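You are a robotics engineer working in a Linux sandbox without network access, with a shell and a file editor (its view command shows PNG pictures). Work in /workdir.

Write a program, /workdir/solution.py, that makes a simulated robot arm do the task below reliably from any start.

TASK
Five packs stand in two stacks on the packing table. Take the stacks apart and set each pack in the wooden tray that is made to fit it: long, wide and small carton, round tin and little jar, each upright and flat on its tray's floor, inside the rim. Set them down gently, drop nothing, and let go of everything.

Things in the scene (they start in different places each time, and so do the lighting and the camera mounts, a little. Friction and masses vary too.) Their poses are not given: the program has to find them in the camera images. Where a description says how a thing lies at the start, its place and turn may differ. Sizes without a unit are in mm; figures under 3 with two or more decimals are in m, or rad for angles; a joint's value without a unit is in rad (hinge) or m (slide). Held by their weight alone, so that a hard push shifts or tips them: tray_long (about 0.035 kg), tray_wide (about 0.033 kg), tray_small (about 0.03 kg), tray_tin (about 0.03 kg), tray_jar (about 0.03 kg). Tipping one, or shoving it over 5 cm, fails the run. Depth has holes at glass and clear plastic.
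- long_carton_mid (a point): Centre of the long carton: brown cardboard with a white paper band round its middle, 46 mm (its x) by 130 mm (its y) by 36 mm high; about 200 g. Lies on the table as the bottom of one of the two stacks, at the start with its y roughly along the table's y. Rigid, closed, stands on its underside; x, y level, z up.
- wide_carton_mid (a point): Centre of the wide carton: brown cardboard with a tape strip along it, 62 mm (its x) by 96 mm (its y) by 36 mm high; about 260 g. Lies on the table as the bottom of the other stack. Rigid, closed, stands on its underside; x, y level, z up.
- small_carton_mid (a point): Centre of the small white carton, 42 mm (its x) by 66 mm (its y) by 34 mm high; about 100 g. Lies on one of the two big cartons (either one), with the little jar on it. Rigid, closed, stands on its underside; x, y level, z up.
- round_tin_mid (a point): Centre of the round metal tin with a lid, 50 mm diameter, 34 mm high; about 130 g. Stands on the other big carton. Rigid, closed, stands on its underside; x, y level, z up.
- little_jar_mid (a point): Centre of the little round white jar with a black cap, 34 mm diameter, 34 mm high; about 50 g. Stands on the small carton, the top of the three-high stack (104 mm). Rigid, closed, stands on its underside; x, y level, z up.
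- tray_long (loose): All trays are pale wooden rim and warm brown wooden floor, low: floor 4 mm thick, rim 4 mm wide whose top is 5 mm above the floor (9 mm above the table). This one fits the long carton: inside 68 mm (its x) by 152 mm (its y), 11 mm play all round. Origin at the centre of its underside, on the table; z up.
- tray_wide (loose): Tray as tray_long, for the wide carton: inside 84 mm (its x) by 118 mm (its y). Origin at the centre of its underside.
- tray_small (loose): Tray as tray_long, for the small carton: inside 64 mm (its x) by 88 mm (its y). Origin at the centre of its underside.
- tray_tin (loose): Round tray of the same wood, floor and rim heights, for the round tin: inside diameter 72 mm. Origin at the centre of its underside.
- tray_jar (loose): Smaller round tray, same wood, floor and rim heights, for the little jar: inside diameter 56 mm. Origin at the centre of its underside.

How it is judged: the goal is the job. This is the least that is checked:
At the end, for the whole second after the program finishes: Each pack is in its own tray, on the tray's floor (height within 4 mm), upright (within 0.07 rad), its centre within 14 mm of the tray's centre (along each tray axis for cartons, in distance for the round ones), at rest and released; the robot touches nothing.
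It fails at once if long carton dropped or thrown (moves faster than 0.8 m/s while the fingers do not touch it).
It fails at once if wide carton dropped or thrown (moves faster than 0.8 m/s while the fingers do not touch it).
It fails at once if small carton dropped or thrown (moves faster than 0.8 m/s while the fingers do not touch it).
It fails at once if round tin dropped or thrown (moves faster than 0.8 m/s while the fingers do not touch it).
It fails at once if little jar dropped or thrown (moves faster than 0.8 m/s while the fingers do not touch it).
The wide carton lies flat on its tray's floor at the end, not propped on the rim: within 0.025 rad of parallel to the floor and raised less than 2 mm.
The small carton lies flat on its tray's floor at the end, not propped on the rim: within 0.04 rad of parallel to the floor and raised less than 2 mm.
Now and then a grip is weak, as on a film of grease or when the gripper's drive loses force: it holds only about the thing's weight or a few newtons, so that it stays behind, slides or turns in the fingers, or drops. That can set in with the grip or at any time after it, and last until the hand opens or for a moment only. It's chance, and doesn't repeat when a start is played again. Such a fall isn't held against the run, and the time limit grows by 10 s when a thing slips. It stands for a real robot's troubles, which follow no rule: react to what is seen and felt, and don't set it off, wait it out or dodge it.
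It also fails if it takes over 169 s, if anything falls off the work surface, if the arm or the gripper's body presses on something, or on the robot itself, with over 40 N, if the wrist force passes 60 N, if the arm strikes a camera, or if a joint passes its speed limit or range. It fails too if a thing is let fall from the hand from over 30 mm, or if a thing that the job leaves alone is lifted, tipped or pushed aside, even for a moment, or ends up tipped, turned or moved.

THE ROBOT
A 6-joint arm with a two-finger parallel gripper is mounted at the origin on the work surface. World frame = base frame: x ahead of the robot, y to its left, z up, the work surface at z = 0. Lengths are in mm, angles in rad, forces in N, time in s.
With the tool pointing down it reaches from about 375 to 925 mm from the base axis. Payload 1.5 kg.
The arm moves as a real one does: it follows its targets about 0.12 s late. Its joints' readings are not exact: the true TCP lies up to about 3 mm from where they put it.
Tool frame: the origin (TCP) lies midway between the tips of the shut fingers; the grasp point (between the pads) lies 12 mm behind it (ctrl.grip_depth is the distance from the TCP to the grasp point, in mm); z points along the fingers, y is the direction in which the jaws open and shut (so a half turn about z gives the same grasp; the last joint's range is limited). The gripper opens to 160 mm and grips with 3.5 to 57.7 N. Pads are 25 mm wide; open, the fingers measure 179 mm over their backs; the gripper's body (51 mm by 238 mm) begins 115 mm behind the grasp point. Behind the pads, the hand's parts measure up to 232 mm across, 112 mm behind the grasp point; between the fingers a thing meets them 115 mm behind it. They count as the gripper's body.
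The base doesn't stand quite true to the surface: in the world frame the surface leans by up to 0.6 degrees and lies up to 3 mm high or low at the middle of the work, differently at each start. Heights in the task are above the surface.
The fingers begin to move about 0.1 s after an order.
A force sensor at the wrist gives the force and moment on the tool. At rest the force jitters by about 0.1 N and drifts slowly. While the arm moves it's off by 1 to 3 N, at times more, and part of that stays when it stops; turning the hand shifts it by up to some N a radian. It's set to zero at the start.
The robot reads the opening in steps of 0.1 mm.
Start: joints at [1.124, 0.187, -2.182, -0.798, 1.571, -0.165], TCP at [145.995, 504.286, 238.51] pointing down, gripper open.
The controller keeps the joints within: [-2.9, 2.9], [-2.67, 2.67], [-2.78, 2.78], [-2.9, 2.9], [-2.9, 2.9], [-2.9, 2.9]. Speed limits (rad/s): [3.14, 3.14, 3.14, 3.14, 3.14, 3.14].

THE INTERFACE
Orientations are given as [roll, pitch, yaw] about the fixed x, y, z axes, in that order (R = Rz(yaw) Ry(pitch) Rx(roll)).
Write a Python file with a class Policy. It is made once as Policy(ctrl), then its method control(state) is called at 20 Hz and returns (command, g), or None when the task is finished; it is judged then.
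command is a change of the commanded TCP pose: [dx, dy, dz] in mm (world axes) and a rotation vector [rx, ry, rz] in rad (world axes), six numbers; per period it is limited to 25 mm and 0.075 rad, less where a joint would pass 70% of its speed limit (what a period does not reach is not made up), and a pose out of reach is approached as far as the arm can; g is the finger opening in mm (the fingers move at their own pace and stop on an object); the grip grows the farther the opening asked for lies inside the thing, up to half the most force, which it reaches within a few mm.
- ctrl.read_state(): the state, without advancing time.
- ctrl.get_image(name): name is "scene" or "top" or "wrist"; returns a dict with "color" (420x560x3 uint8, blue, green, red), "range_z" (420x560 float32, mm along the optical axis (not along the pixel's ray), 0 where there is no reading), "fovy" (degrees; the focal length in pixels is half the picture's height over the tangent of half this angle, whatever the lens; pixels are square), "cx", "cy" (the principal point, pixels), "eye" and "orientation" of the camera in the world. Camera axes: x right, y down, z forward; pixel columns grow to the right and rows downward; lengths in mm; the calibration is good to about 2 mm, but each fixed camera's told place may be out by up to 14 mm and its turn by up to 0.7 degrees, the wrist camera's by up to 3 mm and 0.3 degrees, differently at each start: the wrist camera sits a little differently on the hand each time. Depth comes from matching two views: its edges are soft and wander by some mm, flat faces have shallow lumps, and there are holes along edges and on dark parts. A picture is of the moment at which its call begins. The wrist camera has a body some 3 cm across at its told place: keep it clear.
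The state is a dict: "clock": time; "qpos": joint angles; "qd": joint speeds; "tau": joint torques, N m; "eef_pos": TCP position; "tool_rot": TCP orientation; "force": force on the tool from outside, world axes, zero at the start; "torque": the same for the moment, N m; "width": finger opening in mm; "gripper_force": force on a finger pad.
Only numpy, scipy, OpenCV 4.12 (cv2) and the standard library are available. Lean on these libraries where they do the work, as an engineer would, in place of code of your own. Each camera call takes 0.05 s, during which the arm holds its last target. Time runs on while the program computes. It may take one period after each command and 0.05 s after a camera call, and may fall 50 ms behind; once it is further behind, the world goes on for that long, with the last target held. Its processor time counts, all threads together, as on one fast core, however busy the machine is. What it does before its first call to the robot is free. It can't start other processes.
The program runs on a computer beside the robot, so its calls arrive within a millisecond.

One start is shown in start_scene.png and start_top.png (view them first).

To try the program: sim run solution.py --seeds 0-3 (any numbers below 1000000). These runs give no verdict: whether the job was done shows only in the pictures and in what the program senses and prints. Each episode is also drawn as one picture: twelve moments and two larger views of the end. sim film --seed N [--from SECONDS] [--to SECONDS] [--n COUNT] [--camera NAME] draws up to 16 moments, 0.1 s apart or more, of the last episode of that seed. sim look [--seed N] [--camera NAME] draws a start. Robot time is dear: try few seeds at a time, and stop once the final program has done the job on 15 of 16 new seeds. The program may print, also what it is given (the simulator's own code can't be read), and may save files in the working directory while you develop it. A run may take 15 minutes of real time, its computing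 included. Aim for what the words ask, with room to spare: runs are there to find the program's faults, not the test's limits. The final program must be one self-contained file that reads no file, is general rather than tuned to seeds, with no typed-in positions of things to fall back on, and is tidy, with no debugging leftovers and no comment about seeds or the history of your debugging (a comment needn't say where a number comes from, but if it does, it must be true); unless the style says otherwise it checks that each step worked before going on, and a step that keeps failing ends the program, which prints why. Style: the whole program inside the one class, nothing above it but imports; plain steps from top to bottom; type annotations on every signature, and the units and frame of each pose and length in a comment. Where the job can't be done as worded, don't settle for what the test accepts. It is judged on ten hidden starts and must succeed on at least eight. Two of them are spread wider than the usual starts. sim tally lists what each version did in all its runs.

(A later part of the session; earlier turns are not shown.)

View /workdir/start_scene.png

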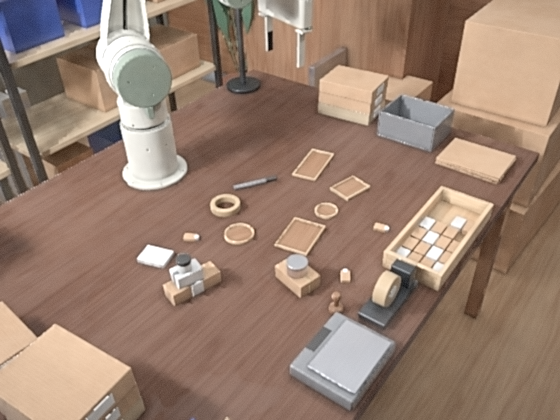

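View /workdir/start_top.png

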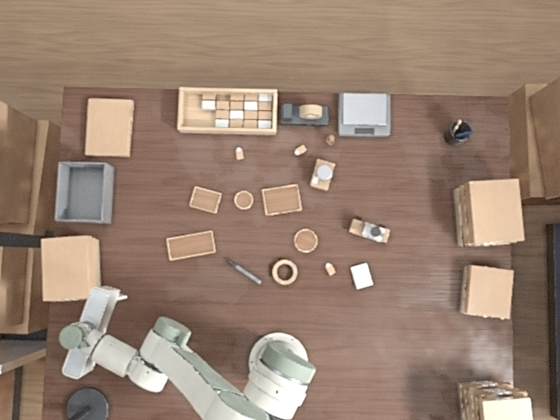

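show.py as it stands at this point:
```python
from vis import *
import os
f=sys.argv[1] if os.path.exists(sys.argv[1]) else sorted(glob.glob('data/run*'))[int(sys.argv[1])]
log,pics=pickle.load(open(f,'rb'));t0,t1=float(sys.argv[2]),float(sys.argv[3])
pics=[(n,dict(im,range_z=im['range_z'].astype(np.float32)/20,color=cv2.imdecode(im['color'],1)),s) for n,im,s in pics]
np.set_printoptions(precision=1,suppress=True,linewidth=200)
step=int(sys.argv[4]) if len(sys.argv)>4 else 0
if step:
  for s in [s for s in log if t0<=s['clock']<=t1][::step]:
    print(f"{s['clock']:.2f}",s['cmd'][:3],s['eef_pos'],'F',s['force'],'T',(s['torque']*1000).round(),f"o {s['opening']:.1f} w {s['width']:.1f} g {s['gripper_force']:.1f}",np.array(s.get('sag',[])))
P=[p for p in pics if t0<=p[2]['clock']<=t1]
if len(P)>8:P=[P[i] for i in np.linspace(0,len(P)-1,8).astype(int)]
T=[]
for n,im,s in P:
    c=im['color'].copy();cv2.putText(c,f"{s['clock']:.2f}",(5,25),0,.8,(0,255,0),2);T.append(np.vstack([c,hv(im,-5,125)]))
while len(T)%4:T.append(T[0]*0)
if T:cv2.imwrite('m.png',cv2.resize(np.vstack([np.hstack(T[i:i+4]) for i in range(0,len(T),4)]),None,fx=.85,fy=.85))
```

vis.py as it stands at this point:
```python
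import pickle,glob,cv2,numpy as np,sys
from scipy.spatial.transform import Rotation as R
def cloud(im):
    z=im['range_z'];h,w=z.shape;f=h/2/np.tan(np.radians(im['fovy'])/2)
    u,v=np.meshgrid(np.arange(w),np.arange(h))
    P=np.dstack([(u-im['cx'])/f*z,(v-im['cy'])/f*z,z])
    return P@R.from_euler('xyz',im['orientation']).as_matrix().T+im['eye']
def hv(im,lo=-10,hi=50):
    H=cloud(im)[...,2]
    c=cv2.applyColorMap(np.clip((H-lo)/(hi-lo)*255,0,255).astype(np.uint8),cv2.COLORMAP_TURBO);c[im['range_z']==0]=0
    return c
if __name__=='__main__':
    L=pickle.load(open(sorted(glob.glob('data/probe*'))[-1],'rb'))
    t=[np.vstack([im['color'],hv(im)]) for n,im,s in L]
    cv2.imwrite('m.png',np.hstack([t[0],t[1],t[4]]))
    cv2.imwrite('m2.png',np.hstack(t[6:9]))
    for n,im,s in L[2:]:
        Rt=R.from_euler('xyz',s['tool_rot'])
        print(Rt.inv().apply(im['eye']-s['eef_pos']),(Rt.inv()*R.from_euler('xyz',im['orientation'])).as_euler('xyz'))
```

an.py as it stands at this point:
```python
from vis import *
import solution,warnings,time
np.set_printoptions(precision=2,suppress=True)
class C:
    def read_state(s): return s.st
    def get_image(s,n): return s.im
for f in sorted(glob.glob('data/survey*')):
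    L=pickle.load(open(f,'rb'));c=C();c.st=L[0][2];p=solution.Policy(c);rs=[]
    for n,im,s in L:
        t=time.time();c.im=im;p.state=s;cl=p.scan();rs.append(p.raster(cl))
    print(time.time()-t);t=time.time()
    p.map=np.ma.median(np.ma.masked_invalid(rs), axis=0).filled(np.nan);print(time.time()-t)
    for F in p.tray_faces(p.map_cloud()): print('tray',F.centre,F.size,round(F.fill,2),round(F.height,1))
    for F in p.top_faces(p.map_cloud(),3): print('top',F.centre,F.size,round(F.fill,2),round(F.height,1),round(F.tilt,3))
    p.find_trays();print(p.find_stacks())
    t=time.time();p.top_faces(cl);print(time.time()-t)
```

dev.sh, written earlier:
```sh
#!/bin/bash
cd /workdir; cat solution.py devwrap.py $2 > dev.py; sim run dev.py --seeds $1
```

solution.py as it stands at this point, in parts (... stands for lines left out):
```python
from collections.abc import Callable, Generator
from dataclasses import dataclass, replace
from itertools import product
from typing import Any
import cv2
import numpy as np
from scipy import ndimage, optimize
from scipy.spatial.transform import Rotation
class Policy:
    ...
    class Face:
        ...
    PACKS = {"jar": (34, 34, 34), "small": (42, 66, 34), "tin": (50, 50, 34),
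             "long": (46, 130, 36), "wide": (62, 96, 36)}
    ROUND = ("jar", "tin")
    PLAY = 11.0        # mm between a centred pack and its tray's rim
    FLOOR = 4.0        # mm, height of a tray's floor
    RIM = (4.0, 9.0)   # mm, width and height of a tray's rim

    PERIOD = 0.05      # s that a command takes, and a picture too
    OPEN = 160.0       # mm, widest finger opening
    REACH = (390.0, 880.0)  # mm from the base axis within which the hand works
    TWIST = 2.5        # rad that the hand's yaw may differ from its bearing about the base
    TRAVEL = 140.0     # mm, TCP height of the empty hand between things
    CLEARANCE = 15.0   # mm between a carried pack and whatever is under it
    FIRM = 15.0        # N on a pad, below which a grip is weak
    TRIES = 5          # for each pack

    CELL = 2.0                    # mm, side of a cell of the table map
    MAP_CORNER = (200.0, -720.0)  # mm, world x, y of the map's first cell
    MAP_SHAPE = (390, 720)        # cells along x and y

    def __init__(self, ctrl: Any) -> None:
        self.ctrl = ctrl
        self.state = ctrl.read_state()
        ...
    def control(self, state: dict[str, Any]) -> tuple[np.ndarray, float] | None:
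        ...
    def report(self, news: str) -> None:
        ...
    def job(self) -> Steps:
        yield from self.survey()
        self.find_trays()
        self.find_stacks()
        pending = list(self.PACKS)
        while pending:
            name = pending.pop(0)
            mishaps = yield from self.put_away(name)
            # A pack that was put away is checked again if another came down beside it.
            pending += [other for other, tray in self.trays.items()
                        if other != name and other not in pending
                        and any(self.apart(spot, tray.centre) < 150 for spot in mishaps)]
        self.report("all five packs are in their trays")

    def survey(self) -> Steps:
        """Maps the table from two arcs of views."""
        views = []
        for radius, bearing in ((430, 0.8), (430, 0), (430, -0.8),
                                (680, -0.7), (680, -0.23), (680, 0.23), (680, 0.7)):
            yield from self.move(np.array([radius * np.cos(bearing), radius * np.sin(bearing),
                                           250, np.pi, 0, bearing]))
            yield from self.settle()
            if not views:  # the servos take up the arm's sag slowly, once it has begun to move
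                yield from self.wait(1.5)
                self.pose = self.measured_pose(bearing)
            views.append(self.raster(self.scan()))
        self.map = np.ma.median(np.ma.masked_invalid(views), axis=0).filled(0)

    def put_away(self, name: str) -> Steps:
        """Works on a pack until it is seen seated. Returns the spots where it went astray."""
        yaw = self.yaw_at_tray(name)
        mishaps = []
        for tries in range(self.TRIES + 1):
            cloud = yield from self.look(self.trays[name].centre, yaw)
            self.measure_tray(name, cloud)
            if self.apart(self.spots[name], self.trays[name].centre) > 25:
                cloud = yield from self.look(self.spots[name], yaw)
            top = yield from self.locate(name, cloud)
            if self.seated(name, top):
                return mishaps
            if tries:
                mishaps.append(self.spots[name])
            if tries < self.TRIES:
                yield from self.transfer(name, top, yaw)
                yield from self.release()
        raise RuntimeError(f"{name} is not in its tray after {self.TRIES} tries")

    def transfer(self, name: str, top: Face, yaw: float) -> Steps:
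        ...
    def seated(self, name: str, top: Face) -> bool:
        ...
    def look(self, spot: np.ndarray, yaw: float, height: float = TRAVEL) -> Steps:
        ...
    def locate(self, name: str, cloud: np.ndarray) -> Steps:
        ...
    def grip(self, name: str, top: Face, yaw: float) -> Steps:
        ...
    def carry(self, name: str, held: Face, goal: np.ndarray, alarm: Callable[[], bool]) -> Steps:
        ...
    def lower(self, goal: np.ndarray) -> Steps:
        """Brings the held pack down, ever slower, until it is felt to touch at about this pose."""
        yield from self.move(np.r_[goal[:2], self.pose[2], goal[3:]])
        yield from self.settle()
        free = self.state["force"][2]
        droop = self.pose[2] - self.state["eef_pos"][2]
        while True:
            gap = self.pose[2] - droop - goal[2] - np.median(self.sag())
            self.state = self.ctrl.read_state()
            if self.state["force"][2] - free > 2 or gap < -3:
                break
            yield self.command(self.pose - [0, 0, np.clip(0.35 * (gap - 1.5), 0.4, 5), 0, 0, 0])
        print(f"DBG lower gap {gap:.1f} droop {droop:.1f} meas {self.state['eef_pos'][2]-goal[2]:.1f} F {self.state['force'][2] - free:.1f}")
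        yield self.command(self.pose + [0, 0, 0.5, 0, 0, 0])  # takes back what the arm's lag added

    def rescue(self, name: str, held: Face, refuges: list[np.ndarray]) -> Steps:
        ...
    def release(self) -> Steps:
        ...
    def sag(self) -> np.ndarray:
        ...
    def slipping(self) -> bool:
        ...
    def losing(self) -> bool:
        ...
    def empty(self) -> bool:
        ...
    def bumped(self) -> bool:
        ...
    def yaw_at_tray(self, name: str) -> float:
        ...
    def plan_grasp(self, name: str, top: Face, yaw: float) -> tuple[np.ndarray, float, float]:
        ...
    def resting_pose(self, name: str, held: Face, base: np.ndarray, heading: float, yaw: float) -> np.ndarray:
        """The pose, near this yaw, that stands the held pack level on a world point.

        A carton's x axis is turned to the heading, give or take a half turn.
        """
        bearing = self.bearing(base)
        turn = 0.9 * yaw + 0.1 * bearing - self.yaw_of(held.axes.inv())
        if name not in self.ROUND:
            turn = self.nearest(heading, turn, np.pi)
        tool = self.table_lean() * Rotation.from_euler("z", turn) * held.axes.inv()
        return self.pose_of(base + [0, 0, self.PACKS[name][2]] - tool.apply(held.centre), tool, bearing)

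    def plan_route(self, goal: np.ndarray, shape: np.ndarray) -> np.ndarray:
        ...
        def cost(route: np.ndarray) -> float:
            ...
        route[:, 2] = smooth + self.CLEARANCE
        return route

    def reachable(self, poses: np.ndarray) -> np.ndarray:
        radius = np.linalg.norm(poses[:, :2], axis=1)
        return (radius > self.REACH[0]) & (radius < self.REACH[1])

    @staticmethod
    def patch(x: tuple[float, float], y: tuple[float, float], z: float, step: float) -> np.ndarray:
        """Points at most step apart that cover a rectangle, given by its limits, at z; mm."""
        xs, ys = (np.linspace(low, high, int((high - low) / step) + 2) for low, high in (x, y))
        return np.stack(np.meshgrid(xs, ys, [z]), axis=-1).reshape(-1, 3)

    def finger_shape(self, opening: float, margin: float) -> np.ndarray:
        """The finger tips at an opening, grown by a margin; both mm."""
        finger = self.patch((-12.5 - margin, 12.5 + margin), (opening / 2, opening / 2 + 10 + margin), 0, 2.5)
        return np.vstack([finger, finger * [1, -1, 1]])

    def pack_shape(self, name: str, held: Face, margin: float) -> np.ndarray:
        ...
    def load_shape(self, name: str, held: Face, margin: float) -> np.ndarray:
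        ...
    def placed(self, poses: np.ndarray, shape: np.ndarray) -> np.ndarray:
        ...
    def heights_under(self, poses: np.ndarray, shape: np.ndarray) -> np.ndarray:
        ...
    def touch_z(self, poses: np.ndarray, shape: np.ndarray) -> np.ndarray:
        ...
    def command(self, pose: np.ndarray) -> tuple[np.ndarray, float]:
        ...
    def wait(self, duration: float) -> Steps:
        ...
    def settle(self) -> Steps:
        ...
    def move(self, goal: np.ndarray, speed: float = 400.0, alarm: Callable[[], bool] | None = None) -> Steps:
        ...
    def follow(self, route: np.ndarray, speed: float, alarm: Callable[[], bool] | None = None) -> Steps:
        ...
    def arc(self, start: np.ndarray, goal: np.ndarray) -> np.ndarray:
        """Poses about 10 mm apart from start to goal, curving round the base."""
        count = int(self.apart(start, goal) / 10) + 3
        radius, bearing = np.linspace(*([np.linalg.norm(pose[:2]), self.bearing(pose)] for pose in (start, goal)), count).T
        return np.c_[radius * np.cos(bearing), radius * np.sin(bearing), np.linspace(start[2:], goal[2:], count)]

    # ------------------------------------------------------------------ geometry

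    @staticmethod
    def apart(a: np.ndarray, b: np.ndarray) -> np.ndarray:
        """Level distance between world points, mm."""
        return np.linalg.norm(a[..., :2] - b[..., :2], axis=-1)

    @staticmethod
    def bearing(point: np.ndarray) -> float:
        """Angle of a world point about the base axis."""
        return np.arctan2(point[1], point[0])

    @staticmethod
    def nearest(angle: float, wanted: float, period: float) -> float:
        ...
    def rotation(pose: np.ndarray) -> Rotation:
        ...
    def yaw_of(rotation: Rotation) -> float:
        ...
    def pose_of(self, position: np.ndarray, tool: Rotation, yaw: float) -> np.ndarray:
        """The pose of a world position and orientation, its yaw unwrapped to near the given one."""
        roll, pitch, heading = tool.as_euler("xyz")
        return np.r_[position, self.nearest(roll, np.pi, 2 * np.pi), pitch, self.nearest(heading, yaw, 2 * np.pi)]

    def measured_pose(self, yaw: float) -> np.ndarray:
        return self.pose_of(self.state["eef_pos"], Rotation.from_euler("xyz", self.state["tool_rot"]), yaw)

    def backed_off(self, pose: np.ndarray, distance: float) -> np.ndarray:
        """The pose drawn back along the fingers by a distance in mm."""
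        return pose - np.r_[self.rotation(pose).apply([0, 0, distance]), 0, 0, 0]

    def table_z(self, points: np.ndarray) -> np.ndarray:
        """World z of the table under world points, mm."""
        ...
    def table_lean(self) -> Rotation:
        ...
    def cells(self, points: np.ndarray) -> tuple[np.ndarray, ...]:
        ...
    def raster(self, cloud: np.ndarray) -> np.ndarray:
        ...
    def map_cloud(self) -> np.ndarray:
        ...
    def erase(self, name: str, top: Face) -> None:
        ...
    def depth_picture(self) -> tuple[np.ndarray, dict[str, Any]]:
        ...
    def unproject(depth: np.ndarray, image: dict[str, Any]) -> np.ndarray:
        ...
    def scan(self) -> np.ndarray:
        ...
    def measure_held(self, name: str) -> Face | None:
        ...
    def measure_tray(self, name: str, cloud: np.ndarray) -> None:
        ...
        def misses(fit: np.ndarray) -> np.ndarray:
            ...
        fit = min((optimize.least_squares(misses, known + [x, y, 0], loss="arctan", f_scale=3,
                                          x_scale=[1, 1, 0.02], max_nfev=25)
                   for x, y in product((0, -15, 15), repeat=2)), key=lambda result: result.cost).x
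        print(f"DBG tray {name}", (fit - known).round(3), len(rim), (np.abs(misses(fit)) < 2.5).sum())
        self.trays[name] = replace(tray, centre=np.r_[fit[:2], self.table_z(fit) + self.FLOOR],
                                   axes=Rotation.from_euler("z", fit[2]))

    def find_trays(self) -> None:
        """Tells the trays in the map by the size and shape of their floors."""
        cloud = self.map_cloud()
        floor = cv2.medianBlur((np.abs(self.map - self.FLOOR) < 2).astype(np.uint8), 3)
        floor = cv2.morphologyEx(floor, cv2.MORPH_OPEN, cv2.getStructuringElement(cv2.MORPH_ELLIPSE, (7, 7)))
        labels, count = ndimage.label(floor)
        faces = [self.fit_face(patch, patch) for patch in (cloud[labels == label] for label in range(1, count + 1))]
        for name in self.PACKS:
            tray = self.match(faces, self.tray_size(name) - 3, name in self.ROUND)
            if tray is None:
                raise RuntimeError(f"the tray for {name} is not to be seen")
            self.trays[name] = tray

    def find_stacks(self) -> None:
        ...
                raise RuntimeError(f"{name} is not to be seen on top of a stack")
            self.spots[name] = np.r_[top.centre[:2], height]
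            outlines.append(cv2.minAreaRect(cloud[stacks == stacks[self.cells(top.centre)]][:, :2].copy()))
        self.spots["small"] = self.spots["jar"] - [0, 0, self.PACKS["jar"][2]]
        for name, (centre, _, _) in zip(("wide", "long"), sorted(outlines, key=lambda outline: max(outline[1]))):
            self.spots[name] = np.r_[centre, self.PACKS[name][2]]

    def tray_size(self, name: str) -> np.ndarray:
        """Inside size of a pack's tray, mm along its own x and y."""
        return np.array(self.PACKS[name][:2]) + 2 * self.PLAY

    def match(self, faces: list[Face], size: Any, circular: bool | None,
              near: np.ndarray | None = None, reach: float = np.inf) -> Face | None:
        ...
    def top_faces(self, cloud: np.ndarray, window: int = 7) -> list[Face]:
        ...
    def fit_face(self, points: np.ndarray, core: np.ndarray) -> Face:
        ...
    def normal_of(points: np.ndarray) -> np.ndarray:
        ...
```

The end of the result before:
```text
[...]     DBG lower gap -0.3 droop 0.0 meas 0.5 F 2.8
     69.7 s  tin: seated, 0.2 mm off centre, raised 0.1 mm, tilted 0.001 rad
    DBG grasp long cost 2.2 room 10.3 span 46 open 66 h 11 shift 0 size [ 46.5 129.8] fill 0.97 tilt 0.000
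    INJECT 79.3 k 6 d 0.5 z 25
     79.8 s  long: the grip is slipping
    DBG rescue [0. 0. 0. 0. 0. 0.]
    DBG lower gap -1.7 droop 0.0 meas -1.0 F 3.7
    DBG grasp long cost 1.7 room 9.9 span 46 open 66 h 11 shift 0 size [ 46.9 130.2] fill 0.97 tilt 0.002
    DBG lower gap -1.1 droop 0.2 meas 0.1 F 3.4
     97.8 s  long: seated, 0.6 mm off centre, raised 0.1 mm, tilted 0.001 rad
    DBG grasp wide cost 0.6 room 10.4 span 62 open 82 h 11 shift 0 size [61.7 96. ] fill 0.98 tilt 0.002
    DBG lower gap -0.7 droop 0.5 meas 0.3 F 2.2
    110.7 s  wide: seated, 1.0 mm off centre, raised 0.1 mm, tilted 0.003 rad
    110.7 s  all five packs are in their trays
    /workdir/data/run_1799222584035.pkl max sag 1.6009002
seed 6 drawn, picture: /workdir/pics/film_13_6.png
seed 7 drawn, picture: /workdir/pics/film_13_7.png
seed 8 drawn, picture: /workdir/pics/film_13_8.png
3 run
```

```bash
cd /workdir; python3 - <<'E'
s=open('solution.py').read()
def between(a,b,new):
    global s
    i=s.index(a);j=s.index(b,i);s=s[:i]+new+s[j:]
def rep(a,b):
    global s
    assert s.count(a)==1,a
    s=s.replace(a,b)
between("        while True:\n            gap","        print(f\"DBG lower",'''        while True:
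            gap = self.pose[2] - droop - goal[2] - np.median(self.sag())
            self.state = self.ctrl.read_state()
            if gap > 2 and self.state["force"][2] - free > 4:
                yield from self.settle()  # the arm's own motion can feel like a touch
            if self.state["force"][2] - free > (4 if gap > 2 else 2) or gap < -3:
                break
            yield self.command(self.pose - [0, 0, np.clip(0.35 * (gap - 1.5), 0.4, 5), 0, 0, 0])
''')
rep('''        yield from self.survey()
        self.find_trays()
        self.find_stacks()
''','''        yield from self.survey()
''')
between("    def survey(","    def put_away(",'''    def survey(self) -> Steps:
        """Maps the table from above and finds the trays and stacks, with more views if need be."""
        yield from self.move(self.viewpoint(*self.SURVEYS[0][0]))
        yield from self.wait(1.8)  # the servos take up the arm's sag slowly, once it has moved
        self.pose = self.measured_pose(self.pose[5])
        views = []
        for viewpoints in self.SURVEYS:
            for radius, bearing in viewpoints:
                yield from self.move(self.viewpoint(radius, bearing))
                yield from self.settle()
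                views.append(self.raster(self.scan()))
            # Each cell's lower median: blurred edges only ever make a cell look too high.
            middle = np.maximum(np.isfinite(views).sum(axis=0) - 1, 0) // 2
            self.map = np.nan_to_num(np.take_along_axis(np.sort(views, axis=0), middle[None], 0)[0])
            self.trays, self.spots = self.find_trays(), self.find_stacks()
            missing = ([f"the tray for {name}" for name in self.PACKS if name not in self.trays]
                       + [name for name in self.PACKS if name not in self.spots])
            if not missing:
                return
            self.report(f"not found: {', '.join(missing)}")
        raise RuntimeError("the survey does not show every tray and pack")

''')
rep("    CELL = 2.0 ",'''    # Viewpoints as (mm from the base axis, bearing): a first round, and one to fall back on.
    SURVEYS = (((430, 0.8), (430, 0), (430, -0.8), (680, -0.7), (680, -0.23), (680, 0.23), (680, 0.7)),
               ((560, 0.9), (560, 0.45), (560, 0), (560, -0.45), (560, -0.9),
                (400, -0.4), (400, 0.4), (760, 0.45), (760, 0), (760, -0.45)))

    CELL = 2.0 ''')
rep('''    def backed_off(''','''    @staticmethod
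    def viewpoint(radius: float, bearing: float) -> np.ndarray:
        """The survey pose at a distance in mm from the base axis and a bearing."""
        return np.array([radius * np.cos(bearing), radius * np.sin(bearing), 250, np.pi, 0, bearing])

    def backed_off(''')
between("    def find_trays(","    def tray_size(",'''    def find_trays(self) -> dict[str, Face]:
        """Tells the trays in the map by the size and shape of their floors."""
        cloud = self.map_cloud()
        floor = cv2.medianBlur((np.abs(self.map - self.FLOOR) < 2).astype(np.uint8), 3)
        floor = cv2.morphologyEx(floor, cv2.MORPH_OPEN, cv2.getStructuringElement(cv2.MORPH_ELLIPSE, (7, 7)))
        labels, count = ndimage.label(floor)
        patches = [cloud[labels == label] for label in range(1, count + 1)]
        faces = [self.fit_face(patch, patch) for patch in patches]
        trays = {name: self.match(faces, self.tray_size(name) - 2, name in self.ROUND) for name in self.PACKS}
        print("DBG trays", [(t.size - self.tray_size(n) + 2).round(1).tolist() + [round(t.fill, 2)] for n, t in trays.items() if t])
        return {name: tray for name, tray in trays.items() if tray is not None}

    def find_stacks(self) -> dict[str, np.ndarray]:
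        """Spots of the packs in the map: the stacks by their tops, the big cartons by their outlines."""
        cloud = self.map_cloud()
        faces = self.top_faces(cloud, 3)
        stacks, _ = ndimage.label(ndimage.binary_opening(self.map > 30))
        spots, outlines = {}, []
        for name, height in (("jar", 104), ("tin", 70)):
            top = self.match([face for face in faces if abs(face.height - height) < 4],
                             np.array(self.PACKS[name][:2]) - 3, None)
            if top is None:
                return spots
            print("DBG stack", name, top.size.round(1))
            spots[name] = np.r_[top.centre[:2], height]
            outlines.append(cv2.minAreaRect(cloud[stacks == stacks[self.cells(top.centre)]][:, :2].copy()))
        spots["small"] = spots["jar"] - [0, 0, self.PACKS["jar"][2]]
        print("DBG outlines", np.round([o[1] for o in outlines]).tolist())
        for name, (centre, _, _) in zip(("wide", "long"), sorted(outlines, key=lambda outline: max(outline[1]))):
            spots[name] = np.r_[centre, self.PACKS[name][2]]
        return spots

''')
rep('''        turn = 0.9 * yaw + 0.1 * bearing - self.yaw_of(held.axes.inv())
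        if name not in self.ROUND:
            turn = self.nearest(heading, turn, np.pi)
''','''        turn = yaw - self.yaw_of(held.axes.inv())
        if name not in self.ROUND:  # between two equally near, take the one with less twist
            turn = self.nearest(heading, turn + 0.2 * (bearing - yaw), np.pi)
''')
rep("TWIST = 2.5","TWIST = 2.3")
open('solution.py','w').write(s)
E
./dev.sh 16,17,25,28,32,37 | grep -v "DBG \(held\|tray \)"
```

```text
seed 16: ran (92.38 s, 0.48 s of it while the program computed)
  peaks (forces smoothed over 0.04 s; joint_speed as a share of its limit): {'wrist_N': 7.24, 'joint_speed': 0.45}
  printed:
    DBG trays [[-2.0, -2.0, 0.8], [0.8, 1.4, 0.95], [-4.0, -2.0, 0.82], [4.3, 1.4, 0.96], [1.0, 1.7, 0.98]]
    DBG stack jar [25.5 25.5]
    DBG stack tin [48. 48.]
    DBG outlines [[62.0, 101.0], [53.0, 131.0]]
    DBG grasp jar cost 0.0 room 10.4 span 34 open 54 h 11 shift 0 size [32.1 33.8] fill 0.80 tilt 0.000
    DBG lower gap -0.3 droop -0.1 meas 0.5 F 5.9
     25.7 s  jar: seated, 0.6 mm off centre, raised 0.1 mm, tilted 0.006 rad
    DBG grasp small cost 0.9 room 10.5 span 42 open 62 h 11 shift 0 size [41.3 66.1] fill 0.96 tilt 0.002
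    DBG lower gap -0.4 droop -0.1 meas 0.3 F 3.6
     40.8 s  small: seated, 1.0 mm off centre, raised -0.1 mm, tilted 0.002 rad
    DBG grasp tin cost 0.0 room 10.4 span 50 open 70 h 11 shift 0 size [48.2 49.1] fill 0.81 tilt 0.001
    DBG lower gap -0.3 droop -0.0 meas 0.4 F 2.6
     54.1 s  tin: seated, 0.6 mm off centre, raised 0.1 mm, tilted 0.001 rad
    DBG grasp long cost 2.7 room 10.4 span 46 open 66 h 11 shift 0 size [ 46.4 129.4] fill 0.98 tilt 0.002
    DBG lower gap -0.3 droop -0.0 meas 0.2 F 2.4
     73.3 s  long: seated, 0.1 mm off centre, raised 0.1 mm, tilted 0.001 rad
    DBG grasp wide cost 2.6 room 10.4 span 62 open 82 h 11 shift 0 size [61.6 96.8] fill 0.98 tilt 0.003
    DBG lower gap -0.6 droop -0.0 meas 0.3 F 5.6
     90.9 s  wide: seated, 1.0 mm off centre, raised 0.1 mm, tilted 0.002 rad
     90.9 s  all five packs are in their trays
    /workdir/data/run_1799222777834.pkl max sag 0.35319525
seed 17: ran (93.29 s, 0.34 s of it while the program computed)
  peaks (forces smoothed over 0.04 s; joint_speed as a share of its limit): {'wrist_N': 6.51, 'joint_speed': 0.44}
  printed:
    DBG trays [[-2.0, 0.0, 0.78], [0.8, 1.2, 0.97], [-4.0, -4.0, 0.83], [2.1, 0.6, 0.98], [1.6, 4.8, 0.96]]
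    DBG stack jar [32. 32.]
    DBG stack tin [46.7 48.1]
    DBG outlines [[53.0, 132.0], [98.0, 62.0]]
    DBG grasp jar cost 0.0 room 10.7 span 34 open 54 h 11 shift 0 size [32.8 33.6] fill 0.79 tilt 0.008
    DBG lower gap 0.1 droop -0.0 meas 0.7 F 3.2
     26.4 s  jar: seated, 0.8 mm off centre, raised 0.1 mm, tilted 0.006 rad
    DBG grasp small cost 2.6 room 37.6 span 42 open 62 h 11 shift 0 size [41.9 65.8] fill 0.96 tilt 0.004
    DBG lower gap -0.2 droop -0.2 meas 0.3 F 3.2
     45.3 s  small: seated, 0.7 mm off centre, raised -0.1 mm, tilted 0.005 rad
    DBG grasp tin cost 0.0 room 19.9 span 50 open 70 h 11 shift 0 size [49.  49.6] fill 0.79 tilt 0.001
    DBG lower gap -0.2 droop 0.0 meas 0.6 F 3.8
     57.1 s  tin: seated, 0.5 mm off centre, raised 0.2 mm, tilted 0.001 rad
    DBG grasp long cost 0.2 room 10.5 span 46 open 66 h 11 shift 0 size [ 46.7 129.4] fill 0.97 tilt 0.001
    DBG lower gap 0.1 droop -0.1 meas 0.6 F 2.9
     72.0 s  long: seated, 1.3 mm off centre, raised 0.1 mm, tilted 0.001 rad
    DBG grasp wide cost 2.1 room 10.4 span 62 open 82 h 11 shift 0 size [61.7 96.8] fill 0.97 tilt 0.003
    DBG lower gap -0.4 droop 0.1 meas 0.6 F 4.1
     91.8 s  wide: seated, 0.5 mm off centre, raised 0.1 mm, tilted 0.001 rad
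     91.8 s  all five packs are in their trays
    /workdir/data/run_1799222776615.pkl max sag 0.3385315
seed 25: ran (91.91 s, 0.56 s of it while the program computed)
  peaks (forces smoothed over 0.04 s; joint_speed as a share of its limit): {'wrist_N': 6.61, 'joint_speed': 0.44}
  printed:
    DBG trays [[-2.0, -2.0, 0.81], [1.1, 1.4, 0.97], [-2.1, -2.1, 0.81], [1.1, 0.2, 0.98], [4.0, -2.0, 0.97]]
    DBG stack jar [31.1 31.1]
    DBG stack tin [46.7 48.1]
    DBG outlines [[53.0, 131.0], [64.0, 98.0]]
    DBG grasp jar cost 0.0 room 10.4 span 34 open 54 h 11 shift 0 size [32.1 33.7] fill 0.82 tilt 0.010
    DBG lower gap -0.8 droop 0.2 meas 0.2 F 5.1
     26.1 s  jar: seated, 1.8 mm off centre, raised 0.1 mm, tilted 0.005 rad
    DBG grasp small cost 1.1 room 29.1 span 42 open 62 h 11 shift 0 size [42.3 64.8] fill 0.96 tilt 0.001
    DBG lower gap -1.1 droop -0.0 meas -0.2 F 2.9
     45.9 s  small: seated, 1.8 mm off centre, raised -0.1 mm, tilted 0.002 rad
    DBG grasp tin cost 0.0 room 10.0 span 50 open 70 h 11 shift 0 size [47.7 48. ] fill 0.82 tilt 0.001
    DBG lower gap -0.5 droop -0.1 meas 0.1 F 2.8
     60.5 s  tin: seated, 1.2 mm off centre, raised 0.1 mm, tilted 0.004 rad
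    DBG grasp long cost 0.9 room 10.2 span 46 open 66 h 11 shift 0 size [ 46.2 129.3] fill 0.97 tilt 0.001
    DBG lower gap -0.7 droop -0.2 meas -0.1 F 3.7
     74.3 s  long: seated, 0.8 mm off centre, raised 0.0 mm, tilted 0.002 rad
    DBG grasp wide cost 0.8 room 10.4 span 62 open 82 h 11 shift 0 size [60.9 94.6] fill 0.98 tilt 0.001
    DBG lower gap -1.0 droop 0.3 meas 0.0 F 2.3
     90.4 s  wide: seated, 1.9 mm off centre, raised 0.1 mm, tilted 0.001 rad
     90.4 s  all five packs are in their trays
    /workdir/data/run_1799222772252.pkl max sag 0.35383916
seed 28: ran (107.52 s, 0.62 s of it while the program computed)
  peaks (forces smoothed over 0.04 s; joint_speed as a share of its limit): {'wrist_N': 6.12, 'joint_speed': 0.5}
  printed:
    DBG trays [[-4.0, -2.0, 0.82], [0.7, 1.6, 0.96], [-2.0, -2.0, 0.8], [1.6, 1.4, 0.97], [1.2, 0.8, 0.97]]
    DBG stack jar [31.1 32.5]
    DBG stack tin [48.1 48.1]
    DBG outlines [[132.0, 53.0], [66.0, 100.0]]
    DBG grasp jar cost 0.0 room 13.0 span 34 open 54 h 11 shift 0 size [32.2 33.2] fill 0.81 tilt 0.008
    DBG lower gap -1.1 droop 0.1 meas 0.1 F 4.5
     28.6 s  jar: seated, 2.5 mm off centre, raised 0.2 mm, tilted 0.003 rad
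    DBG grasp small cost 1.3 room 20.4 span 42 open 62 h 11 shift 0 size [41.6 66.3] fill 0.96 tilt 0.001
    DBG lower gap -0.6 droop -0.0 meas -0.0 F 2.1
     43.7 s  small: seated, 0.8 mm off centre, raised -0.1 mm, tilted 0.001 rad
    DBG grasp tin cost 0.0 room 10.4 span 50 open 70 h 11 shift 0 size [48.5 48.7] fill 0.80 tilt 0.003
    DBG lower gap -0.4 droop -0.1 meas 0.2 F 3.0
     56.0 s  tin: seated, 1.2 mm off centre, raised 0.1 mm, tilted 0.007 rad
    DBG grasp long cost 1.7 room 8.8 span 46 open 66 h 11 shift 0 size [ 46.7 130.1] fill 0.97 tilt 0.001
    DBG lower gap -0.4 droop -0.1 meas 0.2 F 4.5
     75.3 s  long: seated, 1.6 mm off centre, raised 0.0 mm, tilted 0.001 rad
    DBG grasp wide cost 0.3 room 10.4 span 62 open 82 h 11 shift 0 size [61.1 97.1] fill 0.97 tilt 0.002
     84.7 s  wide: the grip is slipping
    DBG rescue [  0.     0.   -23.22   0.     0.     0.  ]
    DBG lower gap -1.2 droop 0.3 meas -0.0 F 3.3
    DBG grasp wide cost 0.3 room 10.4 span 62 open 82 h 11 shift 0 size [62.8 96.4] fill 0.96 tilt 0.003
    DBG lower gap -0.2 droop -0.1 meas 0.2 F 2.5
    103.6 s  wide: seated, 0.7 mm off centre, raised 0.1 mm, tilted 0.003 rad
    106.1 s  jar: seated, 2.5 mm off centre, raised 0.2 mm, tilted 0.009 rad
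    106.1 s  all five packs are in their trays
    /workdir/data/run_1799222795325.pkl max sag 4.648651
seed 32: ran (111.32 s, 0.37 s of it while the program computed)
  peaks (forces smoothed over 0.04 s; joint_speed as a share of its limit): {'wrist_N': 5.02, 'joint_speed': 0.44}
  printed:
    DBG trays [[-4.0, -2.0, 0.8], [1.9, 4.2, 0.95], [-4.0, -2.0, 0.81], [1.0, -0.3, 0.97], [1.2, -0.0, 0.97]]
     13.6 s  not found: jar, small, tin, long, wide
    DBG trays [[-4.0, -2.0, 0.81], [0.4, 0.3, 0.97], [-4.0, -2.0, 0.82], [0.3, -0.5, 0.97], [0.7, -0.0, 0.97]]
    DBG stack jar [29.7 31.1]
    DBG stack tin [46.7 48.1]
    DBG outlines [[49.0, 132.0], [98.0, 64.0]]
    DBG grasp jar cost 0.0 room 19.7 span 34 open 54 h 11 shift 0 size [32.3 33.1] fill 0.81 tilt 0.002
    DBG lower gap -0.7 droop 0.1 meas 0.3 F 4.2
     41.9 s  jar: seated, 0.5 mm off centre, raised 0.2 mm, tilted 0.007 rad
    DBG grasp small cost 1.7 room 21.5 span 42 open 62 h 11 shift 0 size [41.8 65.7] fill 0.95 tilt 0.003
    DBG lower gap -0.4 droop -0.4 meas 0.2 F 4.7
     61.6 s  small: seated, 0.9 mm off centre, raised -0.1 mm, tilted 0.002 rad
    DBG grasp tin cost 0.0 room 10.9 span 50 open 70 h 11 shift 0 size [47.9 48.4] fill 0.82 tilt 0.002
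    DBG lower gap 0.1 droop -0.5 meas 0.3 F 3.1
     75.0 s  tin: seated, 0.9 mm off centre, raised 0.1 mm, tilted 0.002 rad
    DBG grasp long cost 1.4 room 10.1 span 46 open 66 h 11 shift 0 size [ 45.7 129.4] fill 0.98 tilt 0.001
    DBG lower gap -0.4 droop -0.2 meas 0.3 F 4.3
     92.7 s  long: seated, 0.9 mm off centre, raised 0.0 mm, tilted 0.001 rad
    DBG grasp wide cost 2.3 room 7.7 span 62 open 82 h 11 shift 0 size [61.8 95.5] fill 0.98 tilt 0.002
    DBG lower gap 0.0 droop -0.3 meas 0.4 F 3.9
    109.8 s  wide: seated, 1.5 mm off centre, raised 0.0 mm, tilted 0.002 rad
    109.8 s  all five packs are in their trays
    /workdir/data/run_1799222952685.pkl max sag 0.34809572
seed 37: ran (92.75 s, 0.6 s of it while the program computed)
  peaks (forces smoothed over 0.04 s; joint_speed as a share of its limit): {'wrist_N': 4.64, 'joint_speed': 0.43}
  printed:
    DBG trays [[-4.0, -2.0, 0.82], [4.3, 1.3, 0.93], [-2.0, -2.0, 0.81], [4.1, -0.1, 0.96], [0.9, 0.5, 0.98]]
    DBG stack jar [31.1 31.1]
    DBG stack tin [45.3 46.7]
    DBG outlines [[133.0, 50.0], [63.0, 97.0]]
    DBG grasp jar cost 0.0 room 10.9 span 34 open 54 h 11 shift 0 size [31.5 33.2] fill 0.83 tilt 0.009
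    DBG lower gap -0.7 droop 0.1 meas 0.1 F 3.1
     26.7 s  jar: seated, 1.5 mm off centre, raised 0.2 mm, tilted 0.003 rad
    DBG grasp small cost 0.7 room 28.1 span 42 open 62 h 11 shift 0 size [41.  65.7] fill 0.97 tilt 0.003
    DBG lower gap -1.0 droop -0.2 meas -0.2 F 3.4
     40.2 s  small: seated, 0.7 mm off centre, raised -0.1 mm, tilted 0.001 rad
    DBG grasp tin cost 0.0 room 10.2 span 50 open 70 h 11 shift 0 size [48.3 48.5] fill 0.81 tilt 0.003
    DBG lower gap -0.6 droop -0.0 meas 0.2 F 4.4
     57.6 s  tin: seated, 1.8 mm off centre, raised 0.1 mm, tilted 0.003 rad
    DBG grasp long cost 0.8 room 10.4 span 46 open 66 h 11 shift 0 size [ 45.7 129.6] fill 0.97 tilt 0.001
    DBG lower gap -0.8 droop -0.1 meas -0.1 F 2.3
     72.9 s  long: seated, 1.1 mm off centre, raised 0.0 mm, tilted 0.001 rad
    DBG grasp wide cost 1.8 room 10.1 span 62 open 82 h 11 shift 0 size [62.1 96. ] fill 0.97 tilt 0.001
    DBG lower gap -0.9 droop 0.2 meas 0.0 F 2.7
     91.3 s  wide: seated, 1.2 mm off centre, raised 0.1 mm, tilted 0.002 rad
     91.3 s  all five packs are in their trays
    /workdir/data/run_1799222893912.pkl max sag 0.34724426
seed 16 drawn, picture: /workdir/pics/film_19_16.png
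seed 17 drawn, picture: /workdir/pics/film_19_17.png
seed 25 drawn, picture: /workdir/pics/film_19_25.png
seed 28 drawn, picture: /workdir/pics/film_19_28.png
seed 32 drawn, picture: /workdir/pics/film_19_32.png
seed 37 drawn, picture: /workdir/pics/film_19_37.png
6 run
```

```bash
cd /workdir; python3 show.py data/run_1799222795325.pkl 82.8 86.8 1; cat > an.py <<'E'
from vis import *
import solution,importlib,time
np.set_printoptions(precision=2,suppress=True)
class C:
    def read_state(s): return s.st
    def get_image(s,n): return s.im
def load(f):
    log,pics=pickle.load(open(f,'rb'))
    return log,[(n,dict(im,range_z=im['range_z'].astype(np.float32)/20),s) for n,im,s in pics]
def survey(f):
    log,L=load(f);c=C();c.st=L[0][2];p=solution.Policy(c);views=[]
    for n,im,s in L[:7]:
        c.im=im;p.state=s;views.append(p.raster(p.scan()))
    middle = np.maximum(np.isfinite(views).sum(axis=0) - 1, 0) // 2
    p.map = np.nan_to_num(np.take_along_axis(np.sort(views, axis=0), middle[None], 0)[0])
    return p,views
if __name__=='__main__':
  rows=[]
  for f in ['data/run_1799222777834.pkl','data/run_1799222952685.pkl']:
    p,views=survey(f)
    M=p.map.copy();M[300:]=0;M[:,:80]=0;M[:,-80:]=0;i,j=np.argwhere(abs(M-104)<2).mean(0).astype(int)
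    t=[]
    for V in [p.map]+views:
        V=V[i-30:i+30,j-30:j+30];v=cv2.applyColorMap((np.clip(np.nan_to_num(V)/110,0,1)*255).astype(np.uint8),cv2.COLORMAP_TURBO);v[np.isnan(V)]=0
        t.append(cv2.resize(v,None,fx=4,fy=4,interpolation=0))
    rows.append(np.hstack(t))
  cv2.imwrite('m2.png',np.vstack(rows))
E
python3 an.py
```

View /workdir/m2.png

```text
82.81 [545.7 293.9  27.4] [544.7 293.4  35.2] F [-0.6  0.  -0.5] T [-30.  15.  10.] o 82.0 w 82.0 g 0.0 []
82.86 [545.7 293.9  23.4] [544.9 293.5  31.2] F [-1.   0.3 -0.2] T [-16.   3.  -5.] o 82.0 w 82.0 g 0.0 []
82.91 [545.7 293.9  19.5] [545.2 293.7  27.3] F [-0.8  0.2  0. ] T [  4.   8. -11.] o 82.0 w 82.0 g 0.0 []
82.96 [545.7 293.8  16. ] [545.5 293.7  23.5] F [-0.4 -0.1  0.2] T [-1.  8. -1.] o 82.0 w 82.0 g 0.0 []
83.01 [545.7 293.8  13.5] [545.5 293.7  19.7] F [-0.4 -0.1 -0.2] T [  2. -15. -20.] o 82.0 w 82.0 g 0.0 []
83.06 [545.7 293.8  12.1] [545.3 293.7  16.1] F [-0.6 -0.1 -0.2] T [ -4.   2. -14.] o 82.0 w 82.0 g 0.0 []
83.11 [545.7 293.8  11.7] [545.  293.5  13.2] F [-0.4  0.1 -0.6] T [ -0.   3. -31.] o 82.0 w 82.0 g 0.0 []
83.16 [545.7 293.8  11.6] [544.9 293.5  11.5] F [-0.4 -0.1 -1. ] T [-15.  16.  -6.] o 82.0 w 82.0 g 0.0 []
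83.21 [545.7 293.8  11.6] [545.  293.6  11. ] F [-0.6 -0.1 -0.6] T [  3.  16. -14.] o 82.0 w 82.0 g 0.0 []
83.26 [545.7 293.8  11.6] [545.5 293.8  11.4] F [-0.7  0.1 -0.1] T [-13.   6. -29.] o 82.0 w 82.0 g 0.0 []
83.31 [545.7 293.8  11.6] [546.1 294.   11.8] F [-0.5  0.1  0.4] T [  2. -30.  11.] o 82.0 w 82.0 g 0.0 []
83.36 [545.7 293.8  11.6] [546.  294.   11.7] F [-0.4 -0.2  0.1] T [2. 9. 5.] o 82.0 w 82.0 g 0.0 []
83.41 [545.7 293.8  11.6] [545.9 293.9  11.6] F [-0.8 -0.1 -0.2] T [-13.   4. -16.] o 52.0 w 82.0 g 0.0 []
83.46 [545.7 293.8  11.6] [546.1 294.   11.7] F [-0.5 -0.   0.1] T [ 3. -7. -9.] o 52.0 w 82.0 g 0.0 []
83.51 [545.7 293.8  11.6] [546.1 294.   11.8] F [-0.2  0.  -0.1] T [  6. -10.  18.] o 52.0 w 77.6 g 0.0 []
83.56 [545.7 293.8  11.6] [546.  293.9  11.7] F [-0.7  0.   0.1] T [ -4.   1. -21.] o 52.0 w 69.5 g 0.0 []
83.61 [545.7 293.8  11.6] [545.8 294.   11.6] F [-0.4  0.4 -2.1] T [ 95. -31. -42.] o 52.0 w 61.8 g 28.9 []
83.66 [545.7 293.8  11.6] [545.8 293.9  11.6] F [-1.6 -0.3 -0.1] T [-69. 327. -14.] o 52.0 w 61.8 g 28.8 []
83.71 [545.7 293.8  11.6] [545.8 293.9  11.6] F [-1.5 -0.1  0.1] T [-29. 267.  -9.] o 52.0 w 61.8 g 28.8 []
83.76 [545.7 293.8  11.6] [545.8 293.9  11.6] F [-1.5 -0.2  0.1] T [-72. 222. -32.] o 52.0 w 61.8 g 28.8 []
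83.81 [545.7 293.8  11.6] [545.8 293.9  11.6] F [-1.4 -0.2 -0.2] T [-23. 228.  -6.] o 52.0 w 61.8 g 28.8 []
83.86 [545.7 293.8  11.6] [545.8 293.9  11.6] F [-0.9 -0.1 -0.9] T [ -5. 139. -16.] o 52.0 w 61.8 g 28.8 []
83.91 [545.7 293.8  11.6] [545.8 293.9  11.6] F [-0.9  0.  -0.9] T [ 6. 88. -9.] o 52.0 w 61.8 g 28.8 [0.  0.3]
84.11 [545.7 293.8  13. ] [545.8 293.9  11.6] F [-0.4  0.3 -1.8] T [ 72. -32. -14.] o 52.0 w 61.8 g 28.8 [-0.   0.3]
84.21 [545.7 293.8  19.3] [545.4 293.6  12. ] F [-0.7 -0.2 -3.5] T [-12.  -5. -18.] o 52.0 w 61.8 g 28.8 [-0.   0.3]
84.31 [545.7 293.8  27.3] [544.5 293.2  15.9] F [-1.7 -0.4 -4.1] T [-121.  152.  -18.] o 52.0 w 61.8 g 28.8 [-0.   0.3]
84.41 [545.7 293.8  34.8] [545.6 293.6  24.8] F [-1.9 -0.6 -3.9] T [-117.  197.  -18.] o 52.0 w 61.8 g 28.9 [4.4 4.6]
84.51 [545.7 293.8  34.8] [546.3 293.8  33.4] F [-2.  -1.1 -3.4] T [-195.  195.   -7.] o 52.0 w 61.8 g 28.9 []
84.56 [545.7 293.8  34.8] [547.7 294.8  36.8] F [ 0.   0.8 -1.6] T [134. -97. -16.] o 52.0 w 61.8 g 28.8 []
84.61 [545.7 293.8  34.8] [547.8 294.6  37.6] F [ 0.2 -0.  -1.6] T [ 10. -93. -25.] o 52.0 w 61.8 g 28.8 []
84.66 [545.7 293.8  34.8] [546.5 293.9  36.2] F [-0.4 -0.4 -4.3] T [-27. -14. -18.] o 52.0 w 61.8 g 28.9 []
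84.71 [545.7 293.8  34.8] [545.5 293.7  35.2] F [-1.  -0.3 -4. ] T [-40.  94.   3.] o 52.0 w 61.8 g 28.9 []
84.81 [545.7 293.8  34.8] [545.6 293.6  34.9] F [-0.3 -0.4 -3.2] T [-22. -11.  -8.] o 52.0 w 61.8 g 28.8 []
84.86 [545.7 293.8  34.8] [545.3 293.5  34.6] F [-0.6 -0.6 -3.6] T [-22.  17.  -9.] o 52.0 w 61.8 g 28.8 []
84.91 [545.7 293.8  34.8] [545.2 293.7  34.5] F [-0.8 -0.3 -3.5] T [ 21.  -9. -17.] o 52.0 w 61.8 g 28.9 []
84.96 [545.7 293.8  34.8] [545.3 293.7  34.6] F [-0.7 -0.  -3.5] T [ 38. -14. -16.] o 52.0 w 61.8 g 28.8 [-0.   0.3]
85.06 [545.7 293.8  29.8] [545.3 293.6  34.5] F [-0.8 -0.4 -3.5] T [ -5.  36. -11.] o 52.0 w 61.8 g 28.8 [-0.   0.3]
85.16 [545.7 293.8  25.5] [546.3 294.1  32.3] F [ 0.4  0.8 -2.4] T [ 117. -152.  -10.] o 52.0 w 61.8 g 28.8 [-0.   0.3]
85.26 [545.7 293.8  22.7] [544.9 293.6  26.2] F [-0.3  0.4 -3.6] T [ 87. -63.  -6.] o 52.0 w 61.8 g 28.9 [0.  0.3]
85.36 [545.7 293.8  20.9] [544.7 293.4  22.4] F [-0.2  0.  -3.6] T [ 49. -61.   2.] o 52.0 w 61.8 g 28.8 [-0.   0.3]
85.46 [545.7 293.8  19.7] [545.4 293.8  21. ] F [-0.2  0.3 -3.6] T [ 62. -52. -20.] o 52.0 w 61.8 g 28.8 [-0.   0.3]
85.56 [545.7 293.8  19. ] [545.8 293.8  20. ] F [-0.1  0.2 -3. ] T [ 13. -34. -24.] o 52.0 w 61.8 g 28.8 [-0.   0.3]
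85.66 [545.7 293.8  18.5] [545.8 293.9  19.3] F [-0.2  0.1 -3.4] T [ 21.  16. -10.] o 52.0 w 61.8 g 28.8 [-0.   0.3]
85.76 [545.7 293.8  18.1] [545.9 293.8  18.8] F [-0.3  0.2 -3.3] T [  5. -11.  -6.] o 52.0 w 61.8 g 28.9 [-0.   0.3]
85.86 [545.7 293.8  17.7] [545.9 293.9  18.4] F [-0.2  0.3 -3.4] T [  6.  -6. -23.] o 52.0 w 61.8 g 28.9 [-0.   0.3]
85.96 [545.7 293.8  17.3] [545.9 293.9  18. ] F [-0.5  0.1 -3.4] T [ -1. -16. -15.] o 52.0 w 61.8 g 28.9 [-0.   0.3]
86.06 [545.7 293.8  16.9] [545.9 293.9  17.5] F [-0.7  0.1 -3. ] T [-5.  3. -2.] o 52.0 w 61.8 g 28.8 [-0.   0.3]
86.16 [545.7 293.8  16.5] [545.8 293.9  17.1] F [-0.7 -0.2 -2.9] T [ 3. -2.  6.] o 52.0 w 61.8 g 28.9 [-0.   0.3]
86.26 [545.7 293.8  16.1] [545.8 293.9  16.6] F [-0.5  0.1 -3.1] T [-19.  -4. -27.] o 52.0 w 61.8 g 28.9 [-0.   0.3]
86.36 [545.7 293.8  15.7] [545.8 293.9  16.2] F [-0.9  0.2 -3. ] T [  4.  -5. -14.] o 52.0 w 61.8 g 28.9 [-0.   0.3]
86.46 [545.7 293.8  15.3] [545.8 293.9  15.8] F [-0.9 -0.2 -2.5] T [-23.  40. -12.] o 52.0 w 61.8 g 28.9 [-0.   0.3]
86.56 [545.7 293.8  14.9] [546.1 294.   15.7] F [-1.5 -0.6 -1. ] T [-43. 147.   9.] o 52.0 w 61.8 g 28.8 [-0.   0.3]
86.66 [545.7 293.8  15.4] [546.4 294.1  15.7] F [-2.4 -0.7  1.7] T [-86. 322.   9.] o 52.0 w 61.8 g 28.9 []
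86.71 [545.7 293.8  15.4] [546.4 294.1  15.7] F [-2.  -0.7  0.8] T [-49. 259.   4.] o 72.0 w 61.8 g 28.8 []
86.76 [545.7 293.8  15.4] [546.4 294.1  15.7] F [-2.1 -0.7  1.2] T [-50. 285.   0.] o 72.0 w 61.8 g 28.8 []
```

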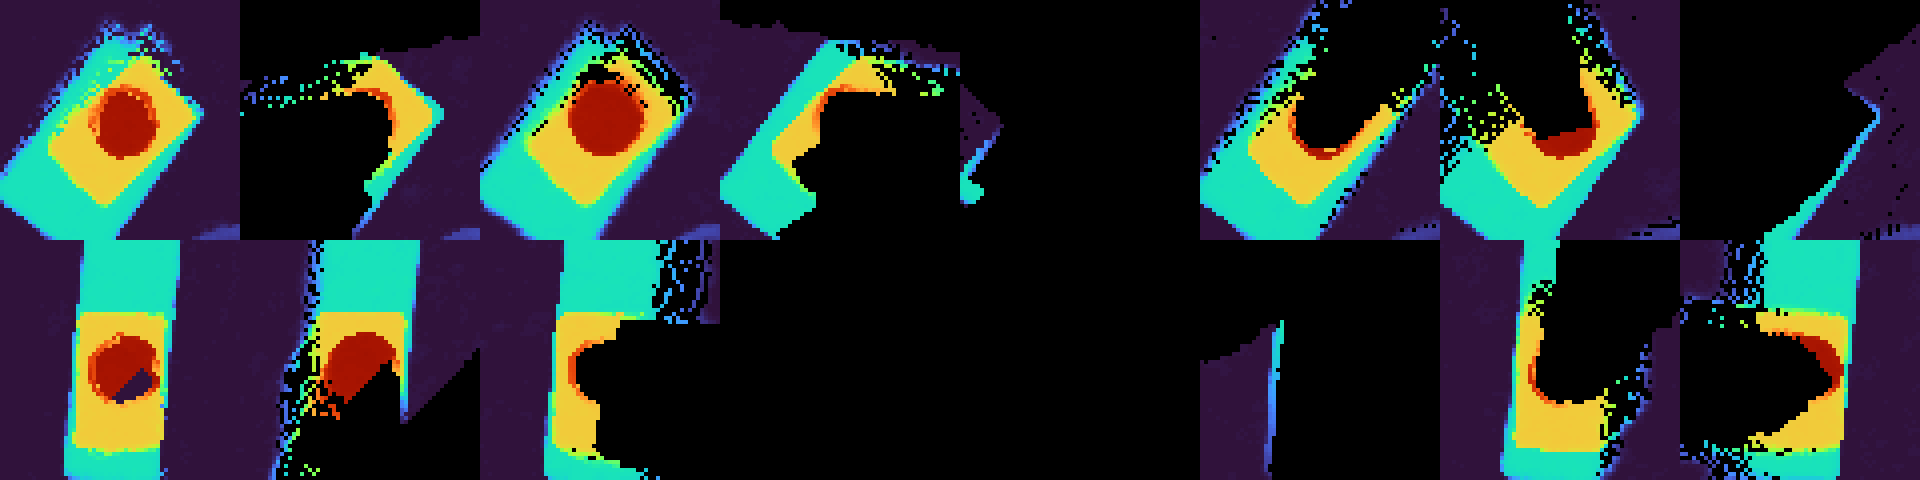

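```bash
cd /workdir; cat > cov.py <<'E'
from an import *
log,L=load('data/run_1799222777834.pkl');c=C();c.st=L[1][2];p=solution.Policy(c);c.im=L[1][1];p.state=L[1][2]
ok=np.isfinite(p.scan()[...,2]);ok=cv2.morphologyEx(ok.astype(np.uint8),cv2.MORPH_CLOSE,np.ones((7,7)));ok=cv2.erode(ok,np.ones((9,9)),borderValue=0)>0
im=c.im;Rt=R.from_euler('xyz',c.st['tool_rot']);e=Rt.inv().apply(im['eye']-c.st['eef_pos']);Rc=Rt.inv()*R.from_euler('xyz',im['orientation']);f=210/np.tan(np.radians(im['fovy'])/2)
X,Y=np.meshgrid(np.arange(950,200,-4),np.arange(700,-700,-4),indexing='ij');Rr=np.hypot(X,Y);zone=(Rr>360)&(Rr<880)&(X>250)&(X<830)&(abs(Y)<590)
def cover(V,z,h):
    n=0
    for r,b in V:
        T=R.from_euler('xyz',[np.pi,0,b]);eye=np.array([r*np.cos(b),r*np.sin(b),z])+T.apply(e)
        Q=(np.dstack([X,Y,X*0+h])-eye)@(T*Rc).as_matrix();u=(Q[...,0]/Q[...,2]*f+im['cx']).astype(int);v=(Q[...,1]/Q[...,2]*f+im['cy']).astype(int)
        n=n+((u>=0)&(u<560)&(v>=0)&(v<420)&ok[v.clip(0,419),u.clip(0,559)])
    return n
rows=[]
for V,z in [(solution.Policy.SURVEYS[0],250),
 ([(400,.8),(400,0),(400,-.8),(560,-.8),(560,-.27),(560,.27),(560,.8),(720,.55),(720,0),(720,-.55)],300),
 ([(450,.85),(450,.28),(450,-.28),(450,-.85),(700,-.7),(700,-.23),(700,.23),(700,.7)],330),
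 ([(420,.8),(420,0),(420,-.8),(560,-.8),(560,-.27),(560,.27),(560,.8),(730,.6),(730,.2),(730,-.2),(730,-.6)],310)]:
    t=[]
    for h in(104,4):
        n=cover(V,z,h);print(z,h,[(n[zone]>=k).mean().round(3) for k in(1,2,3)]);v=cv2.applyColorMap((n*45).clip(0,255).astype(np.uint8),cv2.COLORMAP_TURBO);v[~zone]//=2;t.append(v)
    rows.append(np.hstack(t))
cv2.imwrite('m2.png',np.vstack(rows))
E
python3 cov.py
```

View /workdir/m2.png

```text
250 104 [np.float64(0.946), np.float64(0.55), np.float64(0.123)]
250 4 [np.float64(1.0), np.float64(0.845), np.float64(0.379)]
300 104 [np.float64(1.0), np.float64(0.789), np.float64(0.603)]
300 4 [np.float64(1.0), np.float64(0.923), np.float64(0.786)]
330 104 [np.float64(0.996), np.float64(0.811), np.float64(0.449)]
330 4 [np.float64(1.0), np.float64(0.957), np.float64(0.713)]
310 104 [np.float64(1.0), np.float64(0.89), np.float64(0.672)]
310 4 [np.float64(1.0), np.float64(0.969), np.float64(0.856)]
```

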